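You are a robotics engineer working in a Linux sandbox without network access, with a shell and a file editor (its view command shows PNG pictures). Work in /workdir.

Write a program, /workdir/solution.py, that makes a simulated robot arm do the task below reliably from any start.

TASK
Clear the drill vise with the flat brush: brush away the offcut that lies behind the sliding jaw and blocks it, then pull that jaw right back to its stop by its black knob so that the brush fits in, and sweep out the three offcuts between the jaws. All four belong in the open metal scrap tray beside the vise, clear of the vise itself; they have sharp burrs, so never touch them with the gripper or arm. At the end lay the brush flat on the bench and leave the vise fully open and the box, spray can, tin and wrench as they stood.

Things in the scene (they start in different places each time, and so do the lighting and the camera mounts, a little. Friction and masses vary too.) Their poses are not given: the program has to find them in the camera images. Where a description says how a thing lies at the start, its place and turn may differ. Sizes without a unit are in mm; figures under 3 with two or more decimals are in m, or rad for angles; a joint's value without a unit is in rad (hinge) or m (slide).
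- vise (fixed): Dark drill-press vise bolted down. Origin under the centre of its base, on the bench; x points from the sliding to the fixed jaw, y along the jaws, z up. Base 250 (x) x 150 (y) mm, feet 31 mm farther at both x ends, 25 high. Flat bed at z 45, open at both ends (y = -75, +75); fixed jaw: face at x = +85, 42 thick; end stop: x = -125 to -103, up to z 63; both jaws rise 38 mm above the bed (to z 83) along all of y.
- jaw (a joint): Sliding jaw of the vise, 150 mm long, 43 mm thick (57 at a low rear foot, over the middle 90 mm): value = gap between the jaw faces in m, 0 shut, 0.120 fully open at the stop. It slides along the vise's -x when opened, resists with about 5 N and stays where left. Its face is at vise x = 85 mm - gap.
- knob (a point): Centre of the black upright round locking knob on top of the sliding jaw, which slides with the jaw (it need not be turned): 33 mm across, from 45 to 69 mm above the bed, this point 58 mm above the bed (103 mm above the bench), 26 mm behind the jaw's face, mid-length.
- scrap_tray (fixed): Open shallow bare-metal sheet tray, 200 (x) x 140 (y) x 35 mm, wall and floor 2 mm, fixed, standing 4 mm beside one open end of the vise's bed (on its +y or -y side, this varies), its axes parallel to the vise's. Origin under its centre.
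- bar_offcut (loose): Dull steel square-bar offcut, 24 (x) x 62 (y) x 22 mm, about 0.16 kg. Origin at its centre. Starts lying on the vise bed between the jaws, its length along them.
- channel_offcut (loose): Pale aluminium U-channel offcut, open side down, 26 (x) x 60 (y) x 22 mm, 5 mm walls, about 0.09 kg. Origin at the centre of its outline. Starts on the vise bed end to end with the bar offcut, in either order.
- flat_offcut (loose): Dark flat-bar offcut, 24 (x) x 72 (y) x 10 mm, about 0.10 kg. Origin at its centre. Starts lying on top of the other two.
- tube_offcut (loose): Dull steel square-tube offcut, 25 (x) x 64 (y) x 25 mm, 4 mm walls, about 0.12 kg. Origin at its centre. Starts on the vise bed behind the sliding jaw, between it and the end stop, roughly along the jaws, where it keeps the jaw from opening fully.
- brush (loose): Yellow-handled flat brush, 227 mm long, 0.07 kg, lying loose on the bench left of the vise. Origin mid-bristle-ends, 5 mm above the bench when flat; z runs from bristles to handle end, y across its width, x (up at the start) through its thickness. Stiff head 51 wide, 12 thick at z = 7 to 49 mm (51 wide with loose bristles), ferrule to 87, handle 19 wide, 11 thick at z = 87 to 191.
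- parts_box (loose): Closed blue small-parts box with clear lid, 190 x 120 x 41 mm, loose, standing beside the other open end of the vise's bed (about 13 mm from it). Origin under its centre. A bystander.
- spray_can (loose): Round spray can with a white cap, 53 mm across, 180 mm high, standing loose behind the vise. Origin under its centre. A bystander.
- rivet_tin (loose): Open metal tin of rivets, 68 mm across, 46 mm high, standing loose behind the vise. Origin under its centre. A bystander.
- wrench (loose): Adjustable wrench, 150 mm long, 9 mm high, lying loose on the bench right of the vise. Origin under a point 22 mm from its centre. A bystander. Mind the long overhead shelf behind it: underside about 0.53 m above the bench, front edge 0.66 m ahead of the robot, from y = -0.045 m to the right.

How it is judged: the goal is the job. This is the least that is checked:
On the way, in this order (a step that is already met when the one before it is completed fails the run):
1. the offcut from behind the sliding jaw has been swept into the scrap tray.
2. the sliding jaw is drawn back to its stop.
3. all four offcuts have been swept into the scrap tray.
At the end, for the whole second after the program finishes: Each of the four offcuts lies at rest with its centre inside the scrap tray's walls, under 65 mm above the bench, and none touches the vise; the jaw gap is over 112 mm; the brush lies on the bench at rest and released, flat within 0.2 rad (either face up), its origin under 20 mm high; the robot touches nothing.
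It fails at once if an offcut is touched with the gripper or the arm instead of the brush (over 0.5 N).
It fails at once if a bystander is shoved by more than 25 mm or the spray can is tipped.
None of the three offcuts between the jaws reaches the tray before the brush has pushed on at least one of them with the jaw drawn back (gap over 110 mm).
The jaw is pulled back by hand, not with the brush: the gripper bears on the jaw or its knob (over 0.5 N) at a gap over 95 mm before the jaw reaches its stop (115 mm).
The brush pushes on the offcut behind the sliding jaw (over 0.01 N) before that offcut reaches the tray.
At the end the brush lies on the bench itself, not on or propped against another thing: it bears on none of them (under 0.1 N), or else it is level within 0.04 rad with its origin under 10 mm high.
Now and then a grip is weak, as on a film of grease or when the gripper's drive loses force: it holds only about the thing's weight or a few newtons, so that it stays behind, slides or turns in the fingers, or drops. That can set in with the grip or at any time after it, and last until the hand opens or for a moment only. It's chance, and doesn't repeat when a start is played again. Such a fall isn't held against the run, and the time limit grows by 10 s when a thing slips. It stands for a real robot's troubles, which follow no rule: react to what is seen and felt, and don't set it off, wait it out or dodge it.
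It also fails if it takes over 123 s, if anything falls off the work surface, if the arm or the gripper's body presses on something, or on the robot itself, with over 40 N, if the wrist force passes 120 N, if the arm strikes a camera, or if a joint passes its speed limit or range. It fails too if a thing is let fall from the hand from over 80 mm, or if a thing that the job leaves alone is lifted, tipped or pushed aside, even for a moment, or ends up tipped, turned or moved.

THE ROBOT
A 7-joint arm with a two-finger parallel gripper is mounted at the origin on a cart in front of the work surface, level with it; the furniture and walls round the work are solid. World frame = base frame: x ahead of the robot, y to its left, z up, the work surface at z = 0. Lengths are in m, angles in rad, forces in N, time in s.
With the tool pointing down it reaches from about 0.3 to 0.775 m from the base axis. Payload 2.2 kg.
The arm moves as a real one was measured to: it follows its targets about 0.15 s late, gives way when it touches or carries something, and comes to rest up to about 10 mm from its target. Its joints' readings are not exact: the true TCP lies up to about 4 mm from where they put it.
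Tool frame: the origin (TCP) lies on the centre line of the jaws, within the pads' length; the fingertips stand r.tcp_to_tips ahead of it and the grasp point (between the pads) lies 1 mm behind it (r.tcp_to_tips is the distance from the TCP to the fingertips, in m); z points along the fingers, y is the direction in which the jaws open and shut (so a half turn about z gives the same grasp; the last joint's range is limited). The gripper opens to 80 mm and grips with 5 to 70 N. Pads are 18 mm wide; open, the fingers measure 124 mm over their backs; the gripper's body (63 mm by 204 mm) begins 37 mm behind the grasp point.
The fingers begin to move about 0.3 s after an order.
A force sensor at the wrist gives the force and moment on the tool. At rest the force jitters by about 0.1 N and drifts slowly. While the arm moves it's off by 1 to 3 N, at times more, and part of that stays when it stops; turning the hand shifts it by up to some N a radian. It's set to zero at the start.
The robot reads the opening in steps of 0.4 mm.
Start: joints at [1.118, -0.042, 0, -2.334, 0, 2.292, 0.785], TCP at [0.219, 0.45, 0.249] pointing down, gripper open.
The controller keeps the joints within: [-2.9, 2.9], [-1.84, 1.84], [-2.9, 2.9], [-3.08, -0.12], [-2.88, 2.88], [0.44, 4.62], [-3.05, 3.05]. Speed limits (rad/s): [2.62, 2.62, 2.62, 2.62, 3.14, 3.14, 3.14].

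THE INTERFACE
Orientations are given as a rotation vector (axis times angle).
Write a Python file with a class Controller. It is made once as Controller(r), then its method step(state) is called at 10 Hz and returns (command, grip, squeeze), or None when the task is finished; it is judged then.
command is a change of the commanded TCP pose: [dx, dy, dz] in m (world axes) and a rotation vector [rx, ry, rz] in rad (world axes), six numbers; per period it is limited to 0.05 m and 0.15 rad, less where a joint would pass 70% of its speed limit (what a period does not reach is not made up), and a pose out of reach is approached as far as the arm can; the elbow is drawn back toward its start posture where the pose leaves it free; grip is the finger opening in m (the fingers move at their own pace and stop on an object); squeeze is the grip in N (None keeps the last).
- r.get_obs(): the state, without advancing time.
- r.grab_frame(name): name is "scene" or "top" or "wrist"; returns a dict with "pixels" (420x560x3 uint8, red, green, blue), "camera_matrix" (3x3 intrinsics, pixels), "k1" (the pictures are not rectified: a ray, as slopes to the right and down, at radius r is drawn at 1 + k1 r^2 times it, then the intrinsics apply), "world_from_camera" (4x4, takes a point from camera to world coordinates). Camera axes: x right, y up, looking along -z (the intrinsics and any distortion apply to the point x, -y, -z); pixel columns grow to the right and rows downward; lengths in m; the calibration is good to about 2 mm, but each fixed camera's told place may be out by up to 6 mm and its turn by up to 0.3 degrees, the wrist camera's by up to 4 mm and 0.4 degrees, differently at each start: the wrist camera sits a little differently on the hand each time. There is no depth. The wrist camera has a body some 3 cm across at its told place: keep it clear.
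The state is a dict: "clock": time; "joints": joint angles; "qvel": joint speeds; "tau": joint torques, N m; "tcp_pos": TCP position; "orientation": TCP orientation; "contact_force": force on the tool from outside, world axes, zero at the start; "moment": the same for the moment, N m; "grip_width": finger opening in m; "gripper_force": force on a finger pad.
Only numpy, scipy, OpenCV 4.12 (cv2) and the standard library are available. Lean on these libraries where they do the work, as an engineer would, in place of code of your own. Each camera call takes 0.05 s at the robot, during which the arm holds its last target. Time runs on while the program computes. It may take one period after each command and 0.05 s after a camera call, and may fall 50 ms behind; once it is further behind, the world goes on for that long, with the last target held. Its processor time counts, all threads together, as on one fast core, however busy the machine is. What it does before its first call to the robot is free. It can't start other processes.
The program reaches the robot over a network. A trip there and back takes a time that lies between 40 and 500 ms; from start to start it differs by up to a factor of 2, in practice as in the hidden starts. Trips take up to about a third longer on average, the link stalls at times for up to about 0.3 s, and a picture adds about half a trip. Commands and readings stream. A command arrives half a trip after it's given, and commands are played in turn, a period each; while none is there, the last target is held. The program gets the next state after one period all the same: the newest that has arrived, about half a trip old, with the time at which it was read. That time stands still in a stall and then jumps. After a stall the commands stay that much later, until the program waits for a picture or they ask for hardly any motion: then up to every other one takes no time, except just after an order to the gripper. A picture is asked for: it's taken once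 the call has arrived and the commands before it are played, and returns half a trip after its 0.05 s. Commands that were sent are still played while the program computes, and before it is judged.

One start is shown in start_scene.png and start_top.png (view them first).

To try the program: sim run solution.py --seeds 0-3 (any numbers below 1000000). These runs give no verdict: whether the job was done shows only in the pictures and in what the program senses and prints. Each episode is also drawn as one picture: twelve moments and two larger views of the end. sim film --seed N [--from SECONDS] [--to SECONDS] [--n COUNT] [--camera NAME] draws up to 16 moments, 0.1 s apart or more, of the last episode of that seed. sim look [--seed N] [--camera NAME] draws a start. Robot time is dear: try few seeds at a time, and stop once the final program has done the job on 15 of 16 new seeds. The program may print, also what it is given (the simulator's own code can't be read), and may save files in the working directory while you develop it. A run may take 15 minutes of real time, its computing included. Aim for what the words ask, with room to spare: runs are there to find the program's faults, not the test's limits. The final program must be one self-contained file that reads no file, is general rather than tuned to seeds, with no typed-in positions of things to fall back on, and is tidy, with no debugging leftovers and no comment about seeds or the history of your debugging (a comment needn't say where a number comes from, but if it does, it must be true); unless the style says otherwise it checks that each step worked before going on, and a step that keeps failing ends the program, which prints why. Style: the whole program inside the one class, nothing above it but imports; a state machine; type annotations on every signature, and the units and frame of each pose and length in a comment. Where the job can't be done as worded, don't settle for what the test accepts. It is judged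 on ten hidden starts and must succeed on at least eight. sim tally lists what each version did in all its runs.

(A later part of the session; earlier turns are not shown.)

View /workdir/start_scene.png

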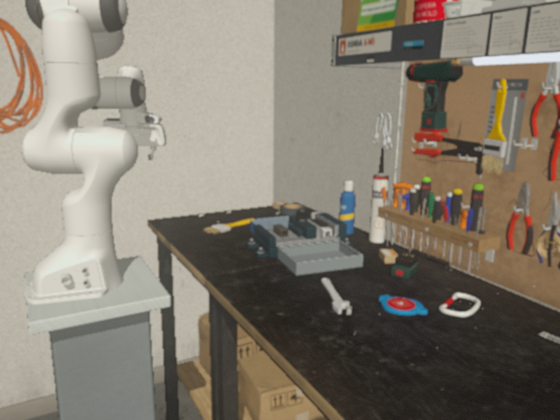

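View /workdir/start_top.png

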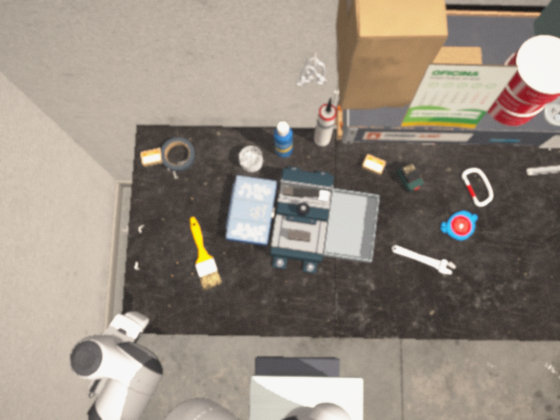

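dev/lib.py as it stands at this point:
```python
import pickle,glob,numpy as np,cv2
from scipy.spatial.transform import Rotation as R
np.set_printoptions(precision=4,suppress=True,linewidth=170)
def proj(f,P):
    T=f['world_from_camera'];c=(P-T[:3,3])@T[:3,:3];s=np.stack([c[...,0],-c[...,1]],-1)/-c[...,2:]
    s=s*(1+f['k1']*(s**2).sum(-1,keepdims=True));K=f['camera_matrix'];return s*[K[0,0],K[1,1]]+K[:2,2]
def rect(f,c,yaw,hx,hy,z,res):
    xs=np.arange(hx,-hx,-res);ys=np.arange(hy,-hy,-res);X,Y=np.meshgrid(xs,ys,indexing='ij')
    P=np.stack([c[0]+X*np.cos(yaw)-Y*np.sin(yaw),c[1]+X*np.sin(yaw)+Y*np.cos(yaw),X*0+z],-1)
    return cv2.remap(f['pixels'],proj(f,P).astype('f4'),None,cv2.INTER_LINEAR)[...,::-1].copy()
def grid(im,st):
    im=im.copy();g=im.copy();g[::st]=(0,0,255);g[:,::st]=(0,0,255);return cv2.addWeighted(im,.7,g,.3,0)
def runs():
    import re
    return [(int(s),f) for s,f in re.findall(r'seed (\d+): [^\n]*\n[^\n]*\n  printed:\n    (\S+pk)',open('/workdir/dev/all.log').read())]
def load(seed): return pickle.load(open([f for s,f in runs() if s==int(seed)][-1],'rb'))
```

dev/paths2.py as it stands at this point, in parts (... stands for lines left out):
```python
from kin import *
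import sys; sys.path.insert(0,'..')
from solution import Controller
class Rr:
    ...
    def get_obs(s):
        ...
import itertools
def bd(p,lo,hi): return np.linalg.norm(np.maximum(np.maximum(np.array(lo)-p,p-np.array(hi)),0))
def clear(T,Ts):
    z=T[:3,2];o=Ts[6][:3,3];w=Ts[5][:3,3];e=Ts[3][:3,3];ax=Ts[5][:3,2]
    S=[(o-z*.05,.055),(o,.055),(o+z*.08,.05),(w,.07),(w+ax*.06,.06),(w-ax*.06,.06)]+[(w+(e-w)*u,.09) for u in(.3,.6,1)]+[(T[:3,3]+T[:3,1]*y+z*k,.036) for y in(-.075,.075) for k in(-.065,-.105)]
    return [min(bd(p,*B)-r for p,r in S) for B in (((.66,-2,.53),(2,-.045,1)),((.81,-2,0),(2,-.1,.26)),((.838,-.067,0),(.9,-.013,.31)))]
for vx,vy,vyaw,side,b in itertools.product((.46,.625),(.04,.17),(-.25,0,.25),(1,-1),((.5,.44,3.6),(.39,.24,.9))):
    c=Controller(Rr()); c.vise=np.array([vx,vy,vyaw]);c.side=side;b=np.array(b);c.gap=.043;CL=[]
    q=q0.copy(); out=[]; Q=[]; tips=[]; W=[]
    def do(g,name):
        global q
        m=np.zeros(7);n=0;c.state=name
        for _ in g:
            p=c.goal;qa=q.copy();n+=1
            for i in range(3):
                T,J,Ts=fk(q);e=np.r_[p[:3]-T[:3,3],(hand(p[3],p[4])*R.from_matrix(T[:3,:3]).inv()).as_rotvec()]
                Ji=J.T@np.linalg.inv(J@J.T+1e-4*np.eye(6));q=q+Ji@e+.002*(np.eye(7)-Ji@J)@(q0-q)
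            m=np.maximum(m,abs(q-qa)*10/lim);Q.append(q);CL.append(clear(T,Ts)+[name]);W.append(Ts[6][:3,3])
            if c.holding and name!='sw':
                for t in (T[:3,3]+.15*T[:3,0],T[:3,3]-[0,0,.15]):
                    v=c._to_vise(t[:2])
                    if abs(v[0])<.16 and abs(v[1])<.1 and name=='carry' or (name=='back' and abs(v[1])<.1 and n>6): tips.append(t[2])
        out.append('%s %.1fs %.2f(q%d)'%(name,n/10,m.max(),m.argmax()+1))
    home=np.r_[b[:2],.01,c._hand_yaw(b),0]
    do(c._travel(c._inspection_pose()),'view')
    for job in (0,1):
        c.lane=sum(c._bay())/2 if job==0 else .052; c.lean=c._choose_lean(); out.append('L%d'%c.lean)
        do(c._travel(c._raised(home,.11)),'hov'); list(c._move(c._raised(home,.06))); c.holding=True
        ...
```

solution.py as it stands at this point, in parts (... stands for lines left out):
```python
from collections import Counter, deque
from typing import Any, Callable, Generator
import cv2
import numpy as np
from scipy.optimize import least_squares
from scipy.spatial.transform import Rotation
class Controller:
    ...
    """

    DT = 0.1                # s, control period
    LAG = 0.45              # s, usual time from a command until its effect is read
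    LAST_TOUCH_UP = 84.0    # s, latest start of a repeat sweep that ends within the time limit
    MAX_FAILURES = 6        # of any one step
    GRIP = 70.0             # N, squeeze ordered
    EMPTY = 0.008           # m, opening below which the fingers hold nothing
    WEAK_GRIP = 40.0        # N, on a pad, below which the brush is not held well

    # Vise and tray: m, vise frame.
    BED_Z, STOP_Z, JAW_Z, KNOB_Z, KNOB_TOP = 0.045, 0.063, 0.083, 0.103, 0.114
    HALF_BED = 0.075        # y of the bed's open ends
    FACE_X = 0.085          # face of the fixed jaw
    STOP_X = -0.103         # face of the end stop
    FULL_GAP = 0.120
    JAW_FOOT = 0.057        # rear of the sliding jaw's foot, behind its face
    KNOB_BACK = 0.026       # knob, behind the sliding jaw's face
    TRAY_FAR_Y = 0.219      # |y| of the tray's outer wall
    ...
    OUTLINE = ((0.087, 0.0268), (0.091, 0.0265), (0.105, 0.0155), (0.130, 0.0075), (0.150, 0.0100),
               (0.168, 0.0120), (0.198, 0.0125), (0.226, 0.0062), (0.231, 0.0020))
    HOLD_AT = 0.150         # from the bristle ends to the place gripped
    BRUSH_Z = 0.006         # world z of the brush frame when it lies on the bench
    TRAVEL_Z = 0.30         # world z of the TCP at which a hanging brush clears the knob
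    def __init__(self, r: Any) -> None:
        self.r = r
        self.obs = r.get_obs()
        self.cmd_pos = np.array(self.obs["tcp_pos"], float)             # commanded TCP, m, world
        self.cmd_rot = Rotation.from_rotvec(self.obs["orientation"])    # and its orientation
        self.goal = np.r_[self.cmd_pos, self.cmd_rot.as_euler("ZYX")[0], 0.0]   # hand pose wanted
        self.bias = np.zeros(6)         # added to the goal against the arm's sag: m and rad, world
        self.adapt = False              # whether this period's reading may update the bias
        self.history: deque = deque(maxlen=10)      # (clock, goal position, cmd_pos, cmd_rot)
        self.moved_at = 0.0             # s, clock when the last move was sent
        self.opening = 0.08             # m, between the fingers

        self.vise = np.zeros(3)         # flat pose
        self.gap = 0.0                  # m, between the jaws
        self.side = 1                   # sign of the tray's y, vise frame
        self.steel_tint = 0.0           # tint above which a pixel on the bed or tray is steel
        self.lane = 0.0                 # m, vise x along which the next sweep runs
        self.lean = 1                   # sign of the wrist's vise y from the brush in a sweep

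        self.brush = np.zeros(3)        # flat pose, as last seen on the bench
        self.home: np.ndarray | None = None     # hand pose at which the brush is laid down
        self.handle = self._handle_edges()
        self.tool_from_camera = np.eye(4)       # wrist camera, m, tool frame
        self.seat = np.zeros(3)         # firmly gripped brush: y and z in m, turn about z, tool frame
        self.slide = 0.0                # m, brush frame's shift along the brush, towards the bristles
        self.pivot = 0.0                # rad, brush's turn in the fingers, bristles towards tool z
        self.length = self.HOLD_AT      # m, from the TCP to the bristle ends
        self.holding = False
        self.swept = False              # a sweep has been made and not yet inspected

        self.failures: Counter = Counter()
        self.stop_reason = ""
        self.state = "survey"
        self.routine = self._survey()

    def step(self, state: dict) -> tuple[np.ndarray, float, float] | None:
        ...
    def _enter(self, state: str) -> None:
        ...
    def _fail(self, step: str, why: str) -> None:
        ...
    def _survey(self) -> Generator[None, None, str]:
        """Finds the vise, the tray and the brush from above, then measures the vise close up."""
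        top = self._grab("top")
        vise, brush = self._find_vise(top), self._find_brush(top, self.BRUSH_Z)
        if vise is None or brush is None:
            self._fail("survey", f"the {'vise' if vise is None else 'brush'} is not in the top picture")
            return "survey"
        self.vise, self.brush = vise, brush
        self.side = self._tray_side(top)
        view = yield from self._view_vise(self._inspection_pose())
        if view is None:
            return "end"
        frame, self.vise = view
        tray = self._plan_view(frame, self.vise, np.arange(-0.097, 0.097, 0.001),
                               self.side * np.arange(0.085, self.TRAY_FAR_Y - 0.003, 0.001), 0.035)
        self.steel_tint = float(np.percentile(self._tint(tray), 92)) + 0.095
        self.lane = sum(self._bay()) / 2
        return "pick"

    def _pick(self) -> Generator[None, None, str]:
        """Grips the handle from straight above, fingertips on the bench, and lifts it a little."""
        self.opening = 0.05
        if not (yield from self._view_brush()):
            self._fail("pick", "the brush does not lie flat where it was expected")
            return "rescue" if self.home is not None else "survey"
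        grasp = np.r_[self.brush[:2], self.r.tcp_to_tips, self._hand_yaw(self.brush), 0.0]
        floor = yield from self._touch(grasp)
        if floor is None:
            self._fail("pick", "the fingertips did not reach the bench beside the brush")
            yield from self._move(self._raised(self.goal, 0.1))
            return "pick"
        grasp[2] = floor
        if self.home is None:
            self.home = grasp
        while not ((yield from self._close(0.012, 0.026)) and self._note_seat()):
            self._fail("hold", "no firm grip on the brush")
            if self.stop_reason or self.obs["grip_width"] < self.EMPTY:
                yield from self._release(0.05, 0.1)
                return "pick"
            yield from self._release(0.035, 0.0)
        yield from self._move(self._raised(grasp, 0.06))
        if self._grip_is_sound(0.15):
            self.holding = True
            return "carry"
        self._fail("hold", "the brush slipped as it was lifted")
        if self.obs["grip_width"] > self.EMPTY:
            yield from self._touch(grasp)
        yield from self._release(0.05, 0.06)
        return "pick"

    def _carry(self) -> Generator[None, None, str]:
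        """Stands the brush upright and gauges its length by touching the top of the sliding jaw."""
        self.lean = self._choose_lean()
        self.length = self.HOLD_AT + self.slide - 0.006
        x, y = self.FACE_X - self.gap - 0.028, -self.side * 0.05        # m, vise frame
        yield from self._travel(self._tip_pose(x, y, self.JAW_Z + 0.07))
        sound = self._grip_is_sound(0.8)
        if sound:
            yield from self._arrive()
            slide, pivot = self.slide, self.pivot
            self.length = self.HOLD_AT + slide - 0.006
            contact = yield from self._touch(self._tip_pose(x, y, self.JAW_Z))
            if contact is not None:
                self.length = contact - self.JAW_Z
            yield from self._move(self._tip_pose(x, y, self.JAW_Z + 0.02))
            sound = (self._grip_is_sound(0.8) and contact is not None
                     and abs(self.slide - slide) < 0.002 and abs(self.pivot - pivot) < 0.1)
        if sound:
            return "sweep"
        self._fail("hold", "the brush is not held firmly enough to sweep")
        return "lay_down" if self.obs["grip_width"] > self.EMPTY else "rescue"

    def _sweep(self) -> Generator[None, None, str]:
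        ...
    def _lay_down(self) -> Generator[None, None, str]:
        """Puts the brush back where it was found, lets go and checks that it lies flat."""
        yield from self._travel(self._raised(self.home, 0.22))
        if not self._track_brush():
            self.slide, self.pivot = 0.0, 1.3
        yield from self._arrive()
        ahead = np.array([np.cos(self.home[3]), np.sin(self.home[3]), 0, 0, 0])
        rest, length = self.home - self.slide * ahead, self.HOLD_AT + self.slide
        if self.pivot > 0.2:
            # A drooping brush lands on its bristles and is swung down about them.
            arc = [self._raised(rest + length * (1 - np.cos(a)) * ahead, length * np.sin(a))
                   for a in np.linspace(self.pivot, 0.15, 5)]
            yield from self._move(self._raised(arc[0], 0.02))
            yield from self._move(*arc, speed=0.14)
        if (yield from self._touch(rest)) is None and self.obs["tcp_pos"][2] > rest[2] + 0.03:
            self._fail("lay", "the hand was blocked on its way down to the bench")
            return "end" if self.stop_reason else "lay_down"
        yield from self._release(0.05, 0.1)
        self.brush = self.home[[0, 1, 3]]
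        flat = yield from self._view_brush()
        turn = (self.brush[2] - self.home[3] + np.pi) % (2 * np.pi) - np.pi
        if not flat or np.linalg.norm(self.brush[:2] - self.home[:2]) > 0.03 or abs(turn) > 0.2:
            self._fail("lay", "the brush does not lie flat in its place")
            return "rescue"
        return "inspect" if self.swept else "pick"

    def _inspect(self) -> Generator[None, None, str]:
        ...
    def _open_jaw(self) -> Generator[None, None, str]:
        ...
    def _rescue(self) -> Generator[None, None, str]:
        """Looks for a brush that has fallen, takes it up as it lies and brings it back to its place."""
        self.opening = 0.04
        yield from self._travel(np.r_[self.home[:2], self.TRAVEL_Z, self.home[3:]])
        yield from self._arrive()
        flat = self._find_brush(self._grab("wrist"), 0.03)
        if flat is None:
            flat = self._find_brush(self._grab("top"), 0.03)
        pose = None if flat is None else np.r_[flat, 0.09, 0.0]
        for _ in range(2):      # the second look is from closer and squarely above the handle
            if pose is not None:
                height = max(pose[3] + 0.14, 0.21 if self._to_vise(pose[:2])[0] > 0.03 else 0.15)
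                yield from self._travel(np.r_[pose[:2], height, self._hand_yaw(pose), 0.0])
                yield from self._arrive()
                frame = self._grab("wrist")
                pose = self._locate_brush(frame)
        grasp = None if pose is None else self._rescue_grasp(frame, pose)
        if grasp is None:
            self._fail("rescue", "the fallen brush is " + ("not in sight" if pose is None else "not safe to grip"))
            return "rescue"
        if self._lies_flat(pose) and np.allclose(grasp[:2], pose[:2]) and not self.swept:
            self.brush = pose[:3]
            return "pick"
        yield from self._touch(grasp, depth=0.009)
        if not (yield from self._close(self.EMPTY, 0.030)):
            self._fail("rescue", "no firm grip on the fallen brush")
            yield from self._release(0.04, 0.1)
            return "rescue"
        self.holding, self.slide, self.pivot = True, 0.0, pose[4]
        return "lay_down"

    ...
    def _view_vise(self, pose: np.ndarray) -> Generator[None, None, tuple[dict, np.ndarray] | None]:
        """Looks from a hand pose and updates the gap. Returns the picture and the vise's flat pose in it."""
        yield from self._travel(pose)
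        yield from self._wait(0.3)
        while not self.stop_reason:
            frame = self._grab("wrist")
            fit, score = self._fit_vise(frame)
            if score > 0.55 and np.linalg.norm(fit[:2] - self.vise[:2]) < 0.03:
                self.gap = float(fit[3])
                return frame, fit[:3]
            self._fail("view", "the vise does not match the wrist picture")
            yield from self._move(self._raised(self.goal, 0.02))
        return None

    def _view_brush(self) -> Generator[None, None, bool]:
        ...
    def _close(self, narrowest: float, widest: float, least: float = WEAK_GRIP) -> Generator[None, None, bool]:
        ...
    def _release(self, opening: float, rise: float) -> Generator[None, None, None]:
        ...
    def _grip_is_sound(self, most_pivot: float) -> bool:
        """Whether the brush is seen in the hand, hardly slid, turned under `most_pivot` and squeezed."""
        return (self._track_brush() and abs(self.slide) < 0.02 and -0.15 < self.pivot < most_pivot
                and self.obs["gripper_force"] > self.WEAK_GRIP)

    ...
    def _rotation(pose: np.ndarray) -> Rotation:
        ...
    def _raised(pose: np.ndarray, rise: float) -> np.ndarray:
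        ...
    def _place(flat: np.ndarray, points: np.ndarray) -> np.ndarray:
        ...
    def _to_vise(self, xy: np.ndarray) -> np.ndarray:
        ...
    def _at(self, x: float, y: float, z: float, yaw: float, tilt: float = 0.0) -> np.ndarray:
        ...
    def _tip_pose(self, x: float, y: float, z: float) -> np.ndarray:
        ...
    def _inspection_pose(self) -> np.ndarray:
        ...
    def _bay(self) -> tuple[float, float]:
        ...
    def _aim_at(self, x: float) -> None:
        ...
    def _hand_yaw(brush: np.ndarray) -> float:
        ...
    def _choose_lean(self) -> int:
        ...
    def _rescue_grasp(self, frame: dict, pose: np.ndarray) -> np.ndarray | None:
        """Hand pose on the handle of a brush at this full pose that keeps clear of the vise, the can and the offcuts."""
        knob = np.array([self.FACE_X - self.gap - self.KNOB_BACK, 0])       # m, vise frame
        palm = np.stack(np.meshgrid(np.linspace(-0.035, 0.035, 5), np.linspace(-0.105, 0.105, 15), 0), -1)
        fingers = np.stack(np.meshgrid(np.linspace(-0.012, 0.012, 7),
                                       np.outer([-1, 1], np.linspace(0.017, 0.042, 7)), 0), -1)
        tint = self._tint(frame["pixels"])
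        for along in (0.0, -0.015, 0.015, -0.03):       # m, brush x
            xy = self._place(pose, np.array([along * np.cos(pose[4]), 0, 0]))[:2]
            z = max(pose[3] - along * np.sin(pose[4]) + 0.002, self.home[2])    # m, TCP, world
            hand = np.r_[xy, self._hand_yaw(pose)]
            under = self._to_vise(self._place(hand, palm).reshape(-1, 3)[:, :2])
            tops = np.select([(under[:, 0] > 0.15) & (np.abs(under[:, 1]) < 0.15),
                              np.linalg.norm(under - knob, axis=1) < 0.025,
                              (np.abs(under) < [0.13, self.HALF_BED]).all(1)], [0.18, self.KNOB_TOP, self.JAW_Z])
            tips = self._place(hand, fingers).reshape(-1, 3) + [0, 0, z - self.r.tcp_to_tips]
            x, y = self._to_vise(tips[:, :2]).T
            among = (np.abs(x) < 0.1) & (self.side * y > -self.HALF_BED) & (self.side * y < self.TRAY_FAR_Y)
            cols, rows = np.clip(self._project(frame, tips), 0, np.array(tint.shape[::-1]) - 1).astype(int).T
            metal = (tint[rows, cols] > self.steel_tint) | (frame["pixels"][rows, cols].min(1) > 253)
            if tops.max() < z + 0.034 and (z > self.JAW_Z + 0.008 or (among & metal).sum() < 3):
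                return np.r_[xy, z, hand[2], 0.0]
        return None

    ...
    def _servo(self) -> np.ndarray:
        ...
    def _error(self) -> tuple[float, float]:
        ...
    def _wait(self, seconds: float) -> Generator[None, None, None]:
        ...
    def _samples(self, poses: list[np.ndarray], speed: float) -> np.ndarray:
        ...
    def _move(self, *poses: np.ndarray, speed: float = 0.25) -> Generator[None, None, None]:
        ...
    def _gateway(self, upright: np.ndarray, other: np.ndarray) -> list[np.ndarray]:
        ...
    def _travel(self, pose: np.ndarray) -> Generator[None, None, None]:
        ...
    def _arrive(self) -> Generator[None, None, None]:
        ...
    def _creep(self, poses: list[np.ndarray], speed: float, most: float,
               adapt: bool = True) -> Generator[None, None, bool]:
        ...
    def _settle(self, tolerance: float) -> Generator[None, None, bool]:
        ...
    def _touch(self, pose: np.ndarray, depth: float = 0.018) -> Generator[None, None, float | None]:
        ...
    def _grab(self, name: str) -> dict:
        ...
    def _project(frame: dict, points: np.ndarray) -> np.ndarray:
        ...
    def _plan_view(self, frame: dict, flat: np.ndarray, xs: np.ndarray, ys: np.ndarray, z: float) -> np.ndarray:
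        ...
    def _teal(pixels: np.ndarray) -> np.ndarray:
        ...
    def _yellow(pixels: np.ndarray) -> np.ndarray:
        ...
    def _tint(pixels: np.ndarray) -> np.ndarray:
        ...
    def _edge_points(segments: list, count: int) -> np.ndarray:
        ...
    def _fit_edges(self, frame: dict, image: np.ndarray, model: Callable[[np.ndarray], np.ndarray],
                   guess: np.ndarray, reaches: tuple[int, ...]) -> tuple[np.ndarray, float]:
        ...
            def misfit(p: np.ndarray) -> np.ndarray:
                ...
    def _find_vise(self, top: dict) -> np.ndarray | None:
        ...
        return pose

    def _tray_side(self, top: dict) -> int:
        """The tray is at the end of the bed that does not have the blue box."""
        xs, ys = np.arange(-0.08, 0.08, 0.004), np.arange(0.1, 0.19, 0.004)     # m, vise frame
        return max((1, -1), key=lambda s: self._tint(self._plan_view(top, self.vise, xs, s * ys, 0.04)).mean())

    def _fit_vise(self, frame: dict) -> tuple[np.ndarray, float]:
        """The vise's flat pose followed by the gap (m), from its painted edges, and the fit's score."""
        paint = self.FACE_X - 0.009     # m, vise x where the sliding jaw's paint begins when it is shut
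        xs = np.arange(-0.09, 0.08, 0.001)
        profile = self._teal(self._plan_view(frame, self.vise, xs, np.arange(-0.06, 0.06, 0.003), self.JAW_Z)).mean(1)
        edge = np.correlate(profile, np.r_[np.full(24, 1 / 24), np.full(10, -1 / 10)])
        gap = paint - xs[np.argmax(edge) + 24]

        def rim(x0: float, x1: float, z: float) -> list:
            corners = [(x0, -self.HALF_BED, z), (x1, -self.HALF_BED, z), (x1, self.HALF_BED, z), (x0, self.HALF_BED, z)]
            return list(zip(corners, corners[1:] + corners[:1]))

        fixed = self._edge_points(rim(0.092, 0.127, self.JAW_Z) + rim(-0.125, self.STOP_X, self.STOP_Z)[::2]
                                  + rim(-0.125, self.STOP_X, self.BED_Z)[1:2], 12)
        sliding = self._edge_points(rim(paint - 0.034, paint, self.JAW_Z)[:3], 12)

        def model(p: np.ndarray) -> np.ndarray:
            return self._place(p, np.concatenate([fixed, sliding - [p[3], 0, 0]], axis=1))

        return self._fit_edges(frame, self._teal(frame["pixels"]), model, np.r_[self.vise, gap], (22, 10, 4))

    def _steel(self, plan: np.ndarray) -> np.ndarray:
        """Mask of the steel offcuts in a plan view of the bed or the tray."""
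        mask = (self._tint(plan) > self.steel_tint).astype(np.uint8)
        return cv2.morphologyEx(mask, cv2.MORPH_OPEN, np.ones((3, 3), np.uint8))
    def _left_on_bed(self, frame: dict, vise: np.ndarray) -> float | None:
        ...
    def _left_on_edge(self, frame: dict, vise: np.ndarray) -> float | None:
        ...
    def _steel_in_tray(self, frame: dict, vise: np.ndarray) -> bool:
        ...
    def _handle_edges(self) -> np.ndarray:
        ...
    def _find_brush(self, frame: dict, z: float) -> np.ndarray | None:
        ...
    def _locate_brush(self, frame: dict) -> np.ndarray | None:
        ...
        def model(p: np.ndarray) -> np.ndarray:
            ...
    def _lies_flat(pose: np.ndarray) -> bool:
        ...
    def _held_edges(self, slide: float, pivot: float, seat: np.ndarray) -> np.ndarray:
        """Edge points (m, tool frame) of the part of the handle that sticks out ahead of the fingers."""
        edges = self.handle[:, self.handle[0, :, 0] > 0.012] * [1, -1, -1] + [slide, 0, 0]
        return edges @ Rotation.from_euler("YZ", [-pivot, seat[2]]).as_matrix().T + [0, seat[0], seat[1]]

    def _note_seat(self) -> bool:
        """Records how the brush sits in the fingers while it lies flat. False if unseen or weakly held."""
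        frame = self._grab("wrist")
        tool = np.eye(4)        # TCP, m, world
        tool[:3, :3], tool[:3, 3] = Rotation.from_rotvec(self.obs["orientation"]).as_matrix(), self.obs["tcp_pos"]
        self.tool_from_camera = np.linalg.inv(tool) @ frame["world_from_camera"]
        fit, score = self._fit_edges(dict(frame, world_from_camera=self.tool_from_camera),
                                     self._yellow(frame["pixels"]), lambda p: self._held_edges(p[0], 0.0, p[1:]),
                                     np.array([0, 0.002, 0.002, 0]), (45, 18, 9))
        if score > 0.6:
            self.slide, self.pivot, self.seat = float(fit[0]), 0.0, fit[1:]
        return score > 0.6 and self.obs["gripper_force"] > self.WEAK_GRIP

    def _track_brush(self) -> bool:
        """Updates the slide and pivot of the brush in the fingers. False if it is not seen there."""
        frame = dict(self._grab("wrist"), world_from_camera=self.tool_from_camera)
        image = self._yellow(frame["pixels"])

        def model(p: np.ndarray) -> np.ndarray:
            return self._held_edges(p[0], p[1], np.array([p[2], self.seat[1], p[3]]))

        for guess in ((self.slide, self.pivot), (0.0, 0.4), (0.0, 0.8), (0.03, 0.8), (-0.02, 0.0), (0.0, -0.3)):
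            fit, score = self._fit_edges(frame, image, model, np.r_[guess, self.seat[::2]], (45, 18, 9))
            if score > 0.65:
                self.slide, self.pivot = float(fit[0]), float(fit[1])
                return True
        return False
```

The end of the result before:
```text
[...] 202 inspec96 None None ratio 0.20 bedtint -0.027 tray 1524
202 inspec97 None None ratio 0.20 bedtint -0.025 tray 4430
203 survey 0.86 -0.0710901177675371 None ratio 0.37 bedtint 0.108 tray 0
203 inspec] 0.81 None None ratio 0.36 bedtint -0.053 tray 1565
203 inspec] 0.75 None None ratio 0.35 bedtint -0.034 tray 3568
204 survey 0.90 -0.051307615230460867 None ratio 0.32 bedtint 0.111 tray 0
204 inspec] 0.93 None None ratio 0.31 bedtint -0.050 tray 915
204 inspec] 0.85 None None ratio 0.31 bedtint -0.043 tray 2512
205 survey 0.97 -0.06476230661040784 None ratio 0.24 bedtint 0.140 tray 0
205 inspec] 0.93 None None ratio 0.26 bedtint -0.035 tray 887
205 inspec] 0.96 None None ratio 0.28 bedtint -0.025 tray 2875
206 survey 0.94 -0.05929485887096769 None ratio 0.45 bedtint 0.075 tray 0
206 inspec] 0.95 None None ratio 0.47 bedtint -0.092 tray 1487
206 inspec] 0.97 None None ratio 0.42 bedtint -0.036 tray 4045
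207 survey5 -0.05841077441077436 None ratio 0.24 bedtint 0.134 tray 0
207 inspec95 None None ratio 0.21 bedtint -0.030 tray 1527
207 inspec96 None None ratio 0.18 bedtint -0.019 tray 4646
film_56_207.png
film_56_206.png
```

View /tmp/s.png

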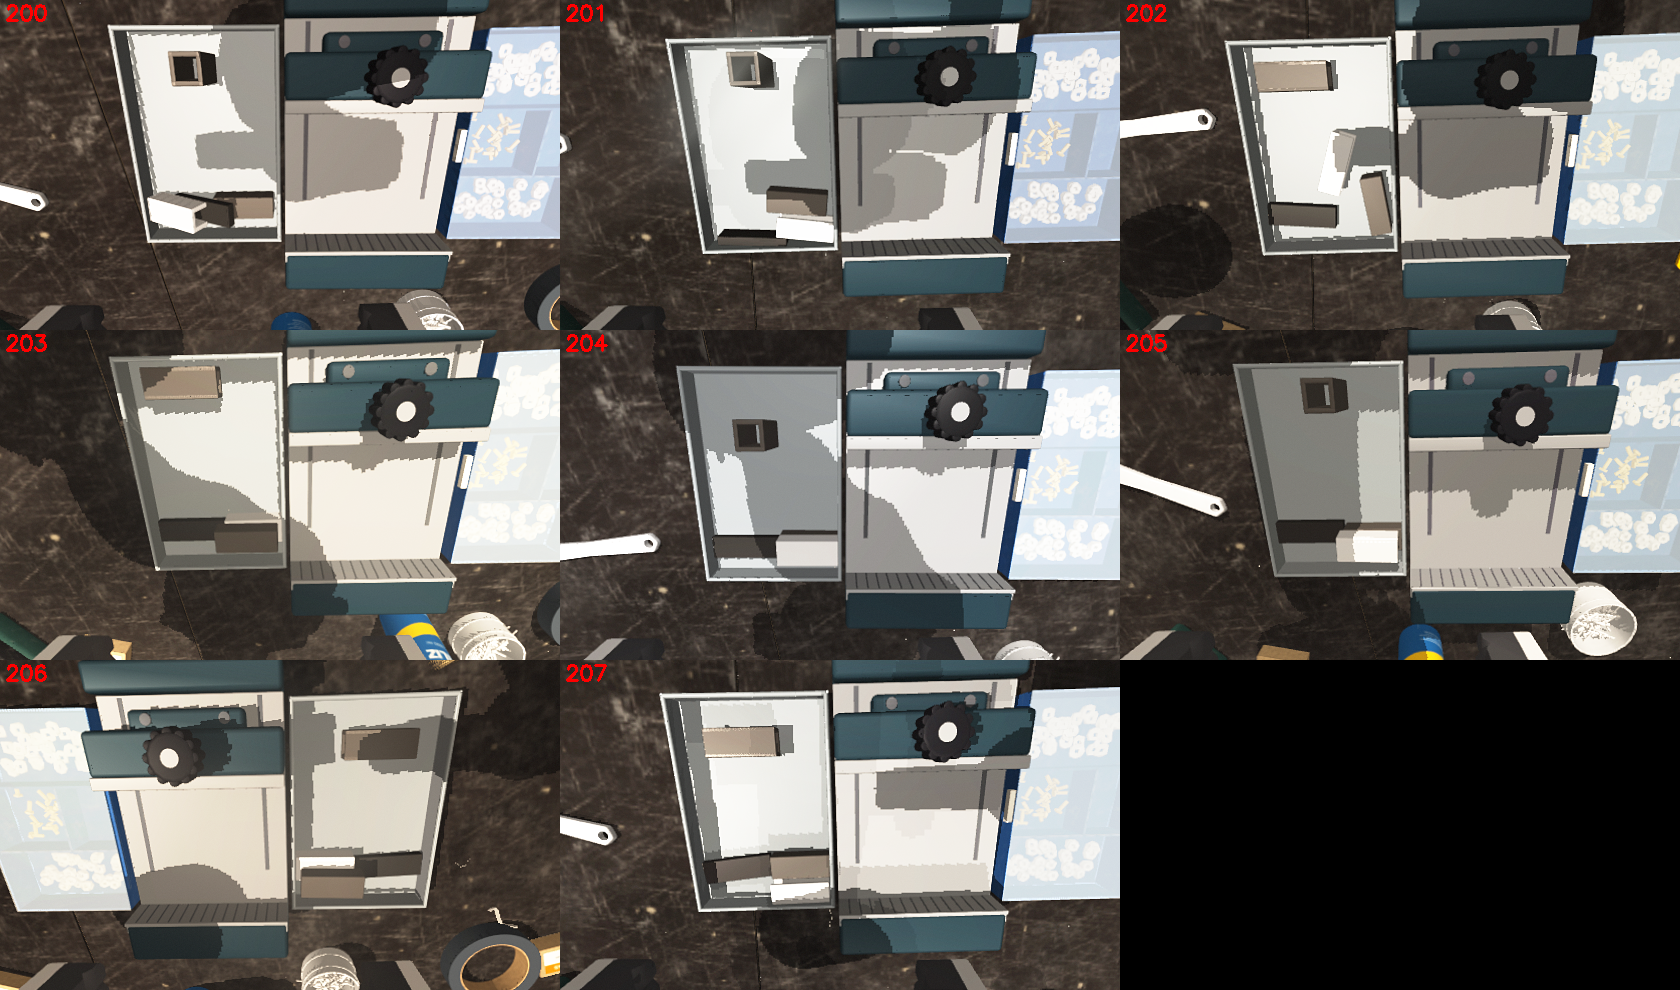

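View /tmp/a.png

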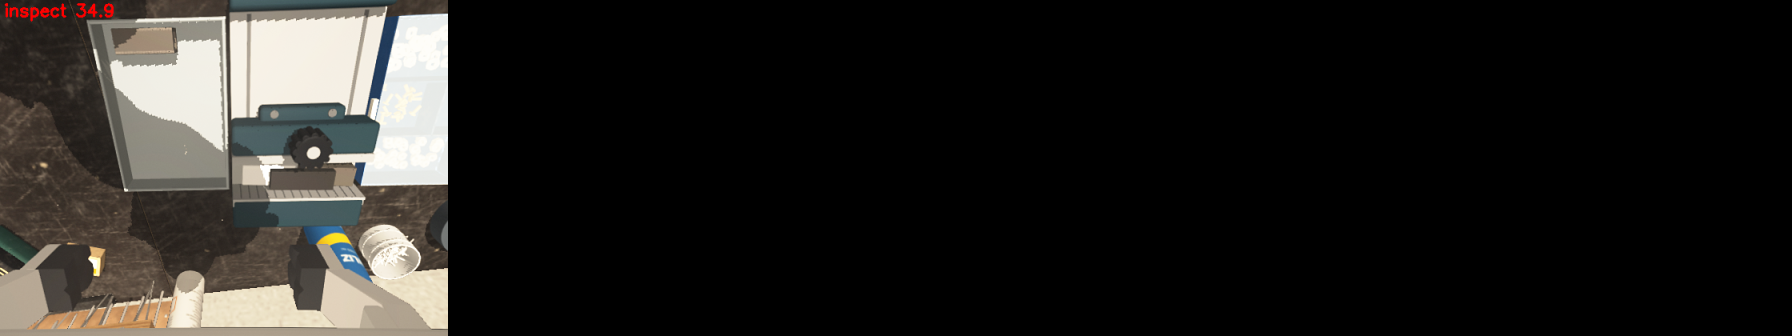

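```bash
cd /workdir/dev; cat > t10.py <<'E'
from lib import *
import sys; sys.path.insert(0,'..')
from solution import Controller
c=Controller.__new__(Controller)
seen=set();ims=[]
for s,fn in runs()[::-1]:
    if s in seen or s==0: continue
    seen.add(s)
    log,fr=pickle.load(open(fn,'rb')); X=[x for x in fr if x['name']=='wrist' and x['state'] in('survey','inspect','open_jaw')]
    c.side=int(X[-1]['v']['side']);c.vise=X[1]['v']['vise'];f=X[0]['f'];p,_=c._fit_vise(f);v=p[:3]
    T=lambda f,x0,x1,y0,y1,z:c._tint(c._plan_view(f,v,np.arange(x0,x1,.001),c.side*np.arange(y0,y1,.001),z))
    t=np.percentile(T(f,-.097,.097,.085,.216,.035),92)
    bed=max([np.percentile(T(x['f'],-.025,.083,-.07,.07,.045),99) for x in X[-1:] if x['v']['gap']>.11]+[np.percentile(T(X[1]['f'],-.097,-.02,-.07,.07,.045),99)])
    sc=[]
    for x in X: sc.append(round(c._fit_vise(x['f'])[1],2))
    print(s,'tray %.3f bed %.3f flat %.3f tube %.3f'%(t,bed-t,np.median(T(f,.064,.072,-.015,.015,.077))-t,np.percentile(T(f,-.097,-.02,-.07,.07,.045),94)-t),sc)
    if s in(203,204):
        for x in X[2:4]: ims.append(np.hstack([x['f']['pixels'][...,::-1],cv2.cvtColor((c._teal(x['f']['pixels'])*255).astype('u1'),8)]))
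cv2.imwrite('/tmp/a.png',cv2.resize(np.vstack([np.hstack(ims[:2]),np.hstack(ims[2:])]),None,fx=.8,fy=.8))
E
python3 t10.py
```

View /tmp/a.png

View /workdir/pics/film_56_200.png

```text
207 tray 0.035 bed 0.079 flat 0.162 tube 0.222 [0.95, 0.95, 0.97, 0.96]
206 tray 0.125 bed 0.060 flat 0.120 tube 0.166 [0.94, 0.95, 0.95, 0.97]
205 tray 0.062 bed 0.071 flat 0.149 tube 0.230 [0.97, 0.93, 0.88, 0.96]
204 tray -0.011 bed 0.053 flat 0.131 tube 0.199 [0.93, 0.93, 0.95, 0.86]
203 tray 0.112 bed 0.062 flat 0.127 tube 0.198 [0.84, 0.81, 0.68, 0.75]
202 tray 0.051 bed 0.071 flat 0.156 tube 0.197 [0.97, 0.96, 0.93, 0.97]
201 tray 0.028 bed 0.059 flat 0.167 tube 0.213 [0.96, 0.97, 0.93, 0.96]
200 tray 0.084 bed 0.063 flat 0.168 tube 0.209 [0.95, 0.94, 0.96, 0.95]
8 tray 0.197 bed 0.068 flat 0.144 tube 0.197 [0.96, 0.96, 0.94, 0.96, 0.98]
9 tray 0.068 bed 0.054 flat 0.117 tube 0.152 [0.96, 0.96, 0.88, 0.97]
7 tray 0.058 bed 0.067 flat 0.171 tube 0.197 [0.97, 0.94, 0.88]
6 tray 0.018 bed 0.063 flat 0.161 tube 0.202 [0.85, 0.85, 0.88]
5 tray 0.142 bed 0.054 flat 0.161 tube 0.164 [0.96, 0.95, 0.93, 0.97]
130 tray 0.000 bed 0.045 flat 0.154 tube 0.138 [0.96, 0.96, 0.95, 0.97]
122 tray 0.103 bed 0.054 flat 0.155 tube 0.171 [0.89, 0.91, 0.89, 0.93]
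107 tray 0.045 bed 0.068 flat 0.173 tube 0.227 [0.97, 0.95, 0.96, 0.96]
2 tray 0.061 bed 0.030 flat 0.165 tube 0.170 [0.95, 0.96, 0.97, 0.95]
4 tray 0.068 bed 0.061 flat 0.129 tube 0.191 [0.87, 0.87, 0.82, 0.85]
3 tray 0.055 bed 0.061 flat 0.170 tube 0.175 [0.92, 0.89, 0.88, 0.88]
1 tray 0.150 bed 0.063 flat 0.147 tube 0.147 [0.92, 0.88, 0.9, 0.9]
```

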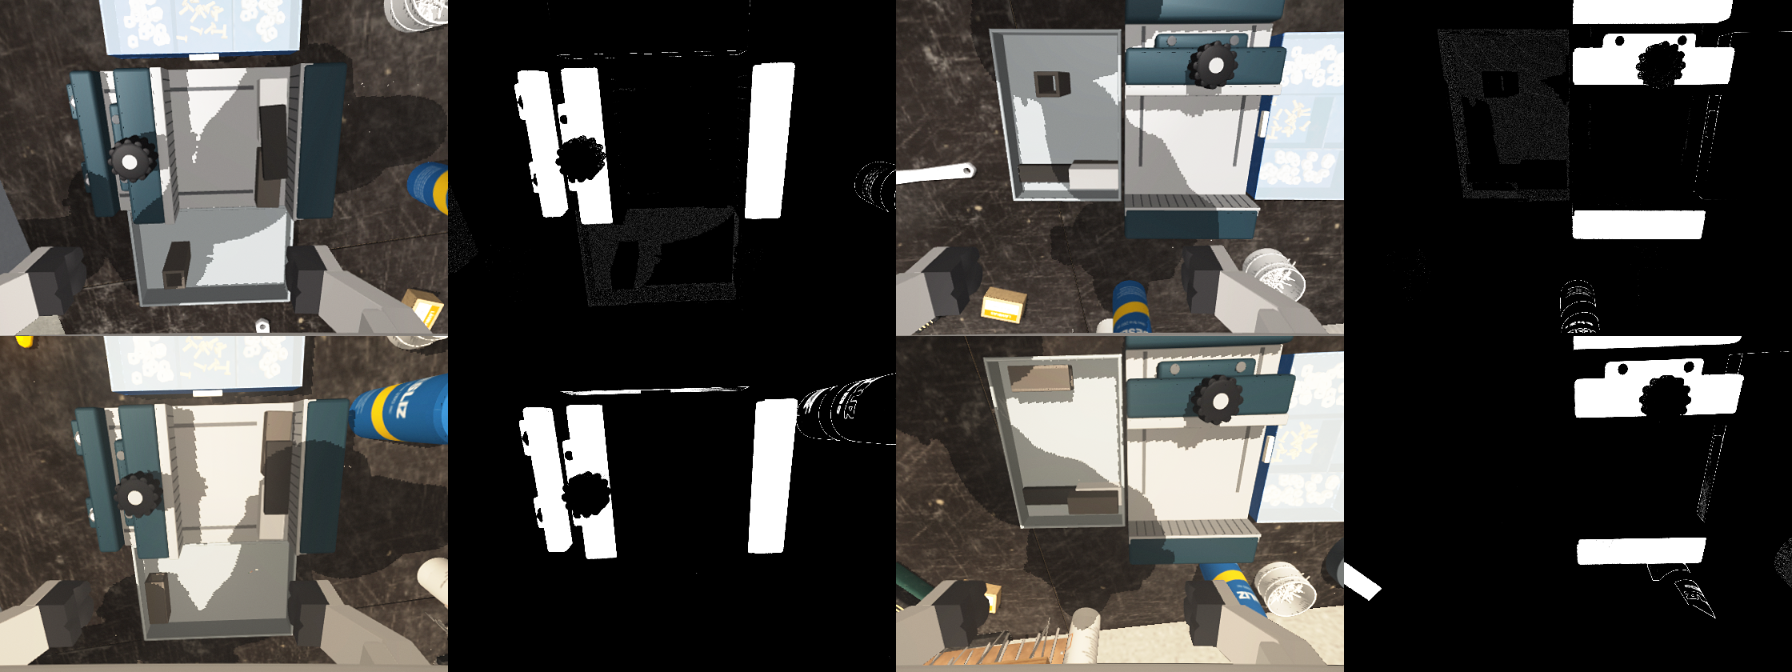

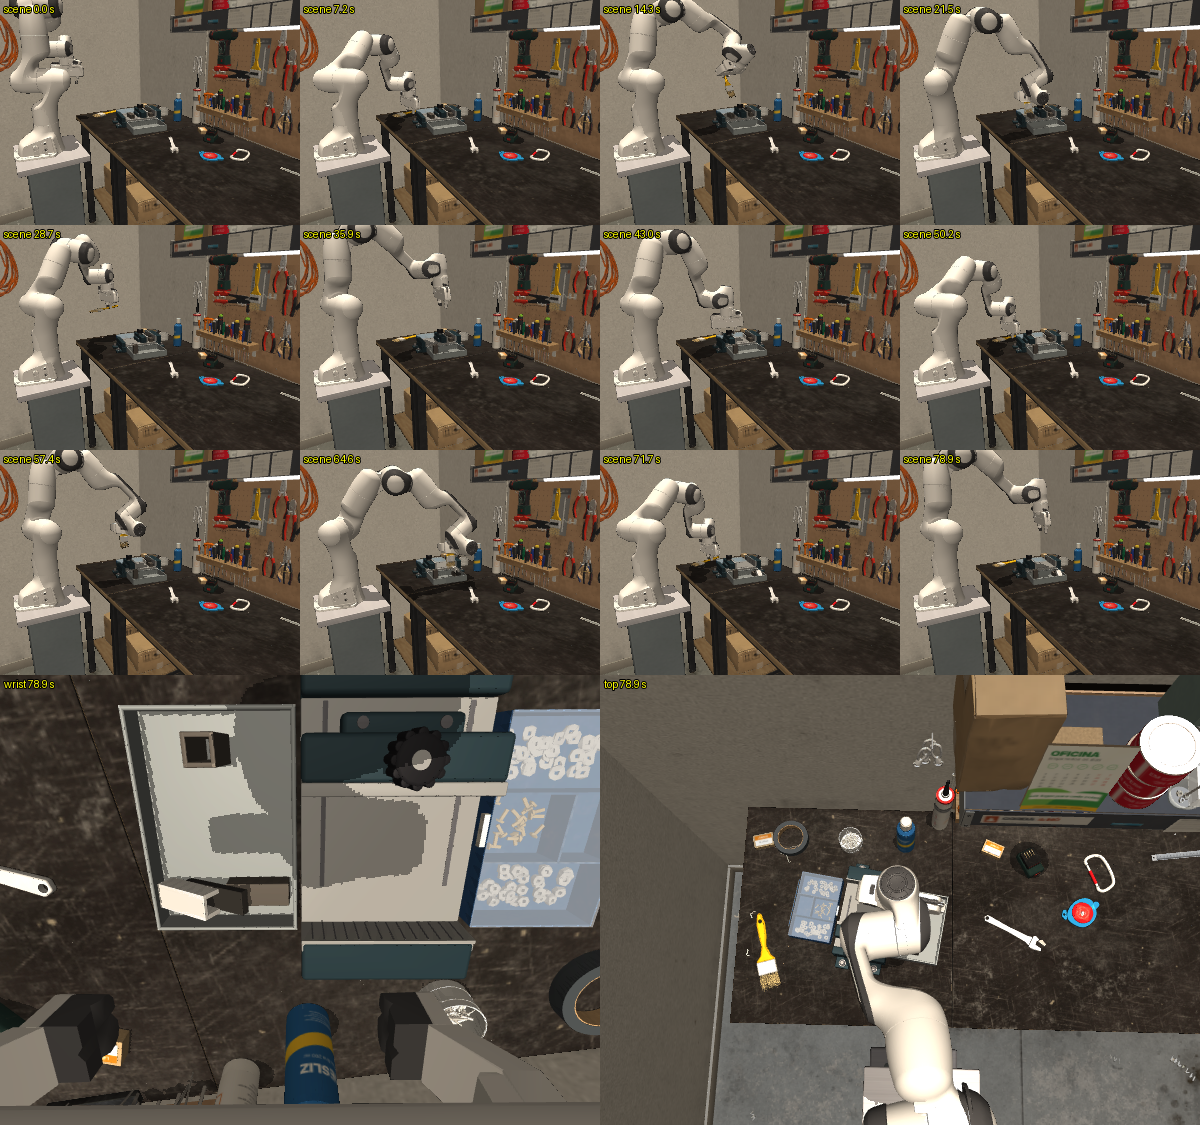

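```bash
cd /workdir/dev; cat > can.py <<'E'
from lib import *
import sys; sys.path.insert(0,'..')
from solution import Controller
c=Controller.__new__(Controller)
F=[(100+i,pickle.load(open(fn,'rb'))) for i,fn in enumerate(sorted(glob.glob('data/top_*')))]
F+=[(s,load(s)[1][0]['f']) for s in list(range(1,10))+list(range(200,208))]
o=[]
for s,f in F:
    c.vise=c._find_vise(f); p,_=c._fit_vise(f); v=p[:3]
    xs,ys=np.arange(.13,.4,.001),np.arange(-.2,.2,.001)
    im=c._plan_view(f,v,xs,ys,.17).astype(int); blue=((im[...,2]-im[...,0]>45)&(im[...,0]<90)).astype('f4'); white=(im.min(2)>140).astype('f4')
    u,w=np.meshgrid(np.arange(-32,33),np.arange(-32,33),indexing='ij');r=np.hypot(u,w)
    k1=(r<14).astype('f4');k2=((r>18)&(r<32)&(u<5)).astype('f4')
    sc=cv2.filter2D(white,-1,k1/k1.sum())*cv2.filter2D(blue,-1,k2/k2.sum()); i,j=np.unravel_index(sc.argmax(),sc.shape)
    o.append((round(xs[i]*1e3),round(ys[j]*1e3),s,round(float(sc.max()),2),c._tray_side(f),v.round(3).tolist()))
for x in sorted(o)[:14]: print(x)
print(len(o))
E
python3 can.py
```

```text
(173, -130, 124, 0.63, -1, [0.605, 0.167, 0.123])
(173, 50, 117, 0.75, -1, [0.584, 0.14, -0.072])
(179, -1, 5, 0.6, 1, [0.551, 0.149, -0.111])
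(181, -118, 1, 0.47, -1, [0.562, 0.131, 0.223])
(182, 61, 203, 0.75, -1, [0.585, 0.156, -0.131])
(187, -28, 104, 0.59, 1, [0.562, 0.113, -0.189])
(189, -61, 107, 0.52, 1, [0.624, 0.073, 0.114])
(190, -8, 120, 0.59, -1, [0.609, 0.082, 0.078])
(191, 66, 123, 0.51, 1, [0.576, 0.084, -0.156])
(194, -38, 108, 0.63, 1, [0.613, 0.075, -0.074])
(201, -46, 105, 0.77, -1, [0.501, 0.143, -0.123])
(205, -71, 7, 0.66, -1, [0.588, 0.125, -0.134])
(205, -62, 205, 0.8, -1, [0.584, 0.078, -0.176])
(205, -23, 115, 0.7, 1, [0.548, 0.063, 0.16])
49
```

```bash
cd /workdir; python3 - <<'E'
s=open('solution.py').read()
def rep(a,b):
    global s
    assert s.count(a)==1,a
    s=s.replace(a,b)
rep("        self.side = self._tray_side(top)\n","        self.side = self._tray_side(top)\n        self.can_x = self._can_front(top)\n")
rep("        self.steel_tint = 0.0 ","        self.can_x = 0.0                # m, vise x of the spray can's near side\n        self.steel_tint = 0.0 ")
rep("        self.slide = 0.0                # m, brush frame's shift along the brush, towards the bristles\n","        self.overhang = 0.0             # m, how far behind HOLD_AT the handle is to be gripped\n        self.slide = 0.0                # m, how far behind HOLD_AT the fingers are seen to be\n")
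rep("        grasp = np.r_[self.brush[:2], self.r.tcp_to_tips, self._hand_yaw(self.brush), 0.0]\n",
"""        # Where the hand would pass close by the spray can, a longer brush carries it over the can's top.
        self.overhang = 0.027 if self.lane + self.HALF_PALM + 0.016 > self.can_x else 0.0
        grasp = np.r_[self._place(self.brush, np.array([-self.overhang, 0, self.r.tcp_to_tips])),
                      self._hand_yaw(self.brush), 0.0]
""")
rep("    EMPTY = 0.008 ","    HALF_PALM = 0.104       # m, from the TCP to the ends of the gripper's body, along tool y\n    EMPTY = 0.008 ")
rep("np.linspace(-0.105, 0.105, 15)","np.linspace(-1, 1, 15) * self.HALF_PALM")
rep("abs(self.slide) < 0.02 and","-0.008 < self.slide - self.overhang < 0.015 and")
rep("""        edges = self.handle[:, self.handle[0, :, 0] > 0.012] * [1, -1, -1] + [slide, 0, 0]
""","""        ahead = self.handle[0, :, 0] + self.overhang
        edges = self.handle[:, (ahead > 0.012) & (ahead < 0.08)] * [1, -1, -1] + [slide, 0, 0]
""")
rep("np.array([0, 0.002, 0.002, 0])","np.array([self.overhang, 0.002, 0.002, 0])")
rep("""        for guess in ((self.slide, self.pivot), (0.0, 0.4), (0.0, 0.8), (0.03, 0.8), (-0.02, 0.0), (0.0, -0.3)):
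""","""        for shift, pivot in ((0.0, self.pivot), (0.0, 0.4), (0.0, 0.8), (0.03, 0.8), (-0.02, 0.0), (0.0, -0.3)):
""")
rep("np.r_[guess, self.seat[::2]]","np.r_[self.slide + shift, pivot, self.seat[::2]]")
rep("self.slide, self.pivot = 0.0, 1.3","self.pivot = 1.3")
rep("self.holding, self.slide, self.pivot = True, 0.0, pose[4]","self.holding, self.overhang, self.slide, self.pivot = True, 0.0, 0.0, pose[4]")
rep("self.JAW_Z + 0.07))","self.JAW_Z + 0.055))")
rep("+ 0.095","+ 0.10")
rep("score > 0.55 and","score > 0.5 and")
rep("(22, 10, 4)","(22, 10, 5)")
rep('''    def _fit_vise(''','''    def _can_front(self, top: dict) -> float:
        """Vise x (m) at which the blue spray can begins, behind the vise; the search's limit if it is farther."""
        xs = np.arange(0.14, 0.24, 0.001)
        vise = self._fit_vise(top)[0][:3]
        plan = self._plan_view(top, vise, xs, np.arange(-0.26, 0.26, 0.001), 0.0)
        blue = (self._tint(plan) < -0.4) & (plan[..., 2] > 1.25 * plan[..., 1])
        return float(min(xs[blue.sum(1) > 8], default=xs[-1]))

    def _fit_vise(''')
open('solution.py','w').write(s)
s=open('dev/can.py').read()
s=s.replace("v.round(3).tolist()))","v.round(3).tolist(),round(c._can_front(f)*1e3)))").replace("[:14]","[:26]")+"print([x[-1]-x[0] for x in sorted(o)])"
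open('dev/can.py','w').write(s)
s=open('dev/paths2.py').read()
s=s.replace(".153)",".138)").replace("c.holding=True","c.holding=True;c.length=.146+.027*job").replace("T[:3,3]+.15*T[:3,0],T[:3,3]-[0,0,.15]","T[:3,3]+c.length*T[:3,0],").replace("+.002*(np.eye","+.005*(np.eye").replace("(.46,.625),(.04,.17)","(.55,.625),(.05,.16)").replace(",(.39,.24,.9))",",)")
open('dev/paths3.py','w').write(s)
E
cd dev; python3 can.py; python3 paths3.py
```

```text
(173, -130, 124, 0.63, -1, [0.605, 0.167, 0.123], 156)
(173, 49, 117, 0.75, -1, [0.584, 0.14, -0.071], 160)
(179, -1, 5, 0.6, 1, [0.551, 0.149, -0.111], 188)
(181, -118, 1, 0.47, -1, [0.562, 0.131, 0.223], 188)
(182, 61, 203, 0.74, -1, [0.585, 0.156, -0.132], 163)
(187, -28, 104, 0.59, 1, [0.562, 0.113, -0.189], 164)
(189, -61, 107, 0.52, 1, [0.624, 0.073, 0.114], 164)
(190, -8, 120, 0.58, -1, [0.609, 0.082, 0.078], 167)
(191, 66, 123, 0.51, 1, [0.576, 0.084, -0.155], 170)
(194, -38, 108, 0.63, 1, [0.613, 0.075, -0.074], 179)
(201, -46, 105, 0.77, -1, [0.501, 0.143, -0.123], 188)
(205, -71, 7, 0.66, -1, [0.588, 0.125, -0.135], 211)
(205, -62, 205, 0.8, -1, [0.584, 0.078, -0.176], 187)
(205, -23, 115, 0.7, 1, [0.548, 0.063, 0.16], 183)
(209, -93, 121, 0.73, 1, [0.518, 0.095, 0.036], 189)
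(217, 15, 102, 0.34, -1, [0.591, 0.07, -0.228], 238)
(218, -44, 111, 0.58, 1, [0.594, 0.163, 0.003], 230)
(222, -72, 129, 0.43, 1, [0.616, 0.052, 0.197], 205)
(223, 2, 110, 0.36, -1, [0.505, 0.071, 0.073], 232)
(225, 50, 125, 0.53, -1, [0.561, 0.151, -0.16], 239)
(229, -68, 114, 0.6, -1, [0.57, 0.047, 0.105], 209)
(230, -17, 100, 0.33, -1, [0.534, 0.116, -0.1], 206)
(231, -105, 8, 0.59, 1, [0.504, 0.044, 0.144], 239)
(232, -73, 106, 0.56, 1, [0.57, 0.09, 0.001], 211)
(236, -47, 128, 0.76, 1, [0.519, 0.101, -0.047], 213)
(236, 20, 131, 0.51, 1, [0.552, 0.084, -0.179], 219)
49
[-17, -13, 9, 7, -19, -23, -25, -23, -21, -15, -13, 6, -18, -22, -20, 21, 12, -17, 9, 14, -20, -24, 8, -21, -23, -17, -13, -4, -23, -24, -11, -13, -13, -19, -22, -32, -33, -35, -38, -40, -43, -47, -51, -71, -72, -81, -85, -87, -87]
0.55 0.05 -0.25 1 3.6 ['L-1', 'L-1'] v 0.49 marg 0.68 q4 -1.66 tip 0.132 [0.04  0.126 0.132] carry
0.55 0.05 -0.25 -1 3.6 ['L-1', 'L-1'] v 0.55 marg 0.53 q4 -1.70 tip 0.132 [0.035 0.126 0.132] back
0.55 0.05 0 1 3.6 ['L1', 'L1'] v 0.49 marg 0.67 q4 -1.26 tip 0.132 [0.092 0.141 0.128] up
0.55 0.05 0 -1 3.6 ['L1', 'L1'] v 0.57 marg 0.54 q4 -1.38 tip 0.132 [0.058 0.122 0.125] knob
0.55 0.05 0.25 1 3.6 ['L1', 'L1'] v 0.51 marg 0.61 q4 -1.66 tip 0.132 [0.092 0.161 0.133] up
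0.55 0.05 0.25 -1 3.6 ['L1', 'L1'] v 0.56 marg 0.25 q4 -1.70 tip 0.132 [0.036 0.133 0.116] view
0.55 0.16 -0.25 1 3.6 ['L-1', 'L-1'] v 0.49 marg 0.58 q4 -1.52 tip 0.132 [0.06  0.153 0.159] carry
0.55 0.16 -0.25 -1 3.6 ['L-1', 'L-1'] v 0.49 marg 0.62 q4 -1.64 tip 0.132 [0.039 0.153 0.159] back
0.55 0.16 0 1 3.6 ['L-1', 'L-1'] v 0.45 marg 0.74 q4 -1.52 tip 0.132 [0.037 0.109 0.125] carry
0.55 0.16 0 -1 3.6 ['L-1', 'L-1'] v 0.52 marg 0.64 q4 -1.64 tip 0.132 [0.013 0.099 0.125] back
0.55 0.16 0.25 1 3.6 ['L1', 'L1'] v 0.5 marg 0.73 q4 -1.26 tip 0.132 [0.17  0.254 0.197] up
0.55 0.16 0.25 -1 3.6 ['L1', 'L1'] v 0.5 marg 0.48 q4 -1.37 tip 0.132 [0.091 0.214 0.169] view
0.625 0.05 -0.25 1 3.6 ['L-1', 'L-1'] v 0.52 marg 0.73 q4 -1.64 tip 0.126 [0.037 0.053 0.059] carry
0.625 0.05 -0.25 -1 3.6 ['L-1', 'L-1'] v 0.55 marg 0.61 q4 -1.62 tip 0.131 [0.036 0.053 0.059] back
0.625 0.05 0 1 3.6 ['L-1', 'L-1'] v 0.54 marg 0.64 q4 -1.27 tip 0.131 [0.008 0.022 0.05 ] carry
0.625 0.05 0 -1 3.6 ['L1', 'L-1'] v 0.6 marg 0.48 q4 -1.17 tip 0.132 [0.008 0.022 0.05 ] back
0.625 0.05 0.25 1 3.6 ['L1', 'L1'] v 0.53 marg 0.53 q4 -1.37 tip 0.131 [0.048 0.123 0.067] up
0.625 0.05 0.25 -1 3.6 ['L1', 'L1'] v 0.55 marg 0.18 q4 -1.43 tip 0.126 [0.004 0.091 0.044] knob
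0.625 0.16 -0.25 1 3.6 ['L-1', 'L-1'] v 0.51 marg 0.75 q4 -1.52 tip 0.126 [0.06  0.081 0.086] carry
0.625 0.16 -0.25 -1 3.6 ['L-1', 'L-1'] v 0.51 marg 0.69 q4 -1.64 tip 0.131 [0.041 0.081 0.086] back
0.625 0.16 0 1 3.6 ['L-1', 'L-1'] v 0.53 marg 0.75 q4 -1.47 tip 0.132 [0.037 0.045 0.05 ] carry
0.625 0.16 0 -1 3.6 ['L-1', 'L-1'] v 0.55 marg 0.69 q4 -1.42 tip 0.132 [0.013 0.027 0.05 ] back
0.625 0.16 0.25 1 3.6 ['L-1', 'L-1'] v 0.62 marg 0.62 q4 -0.97 tip 0.131 [ 0.029 -0.009  0.004] carry
0.625 0.16 0.25 -1 3.6 ['L1', 'L1'] v 0.53 marg 0.42 q4 -0.98 tip 0.126 [0.064 0.17  0.124] view
```

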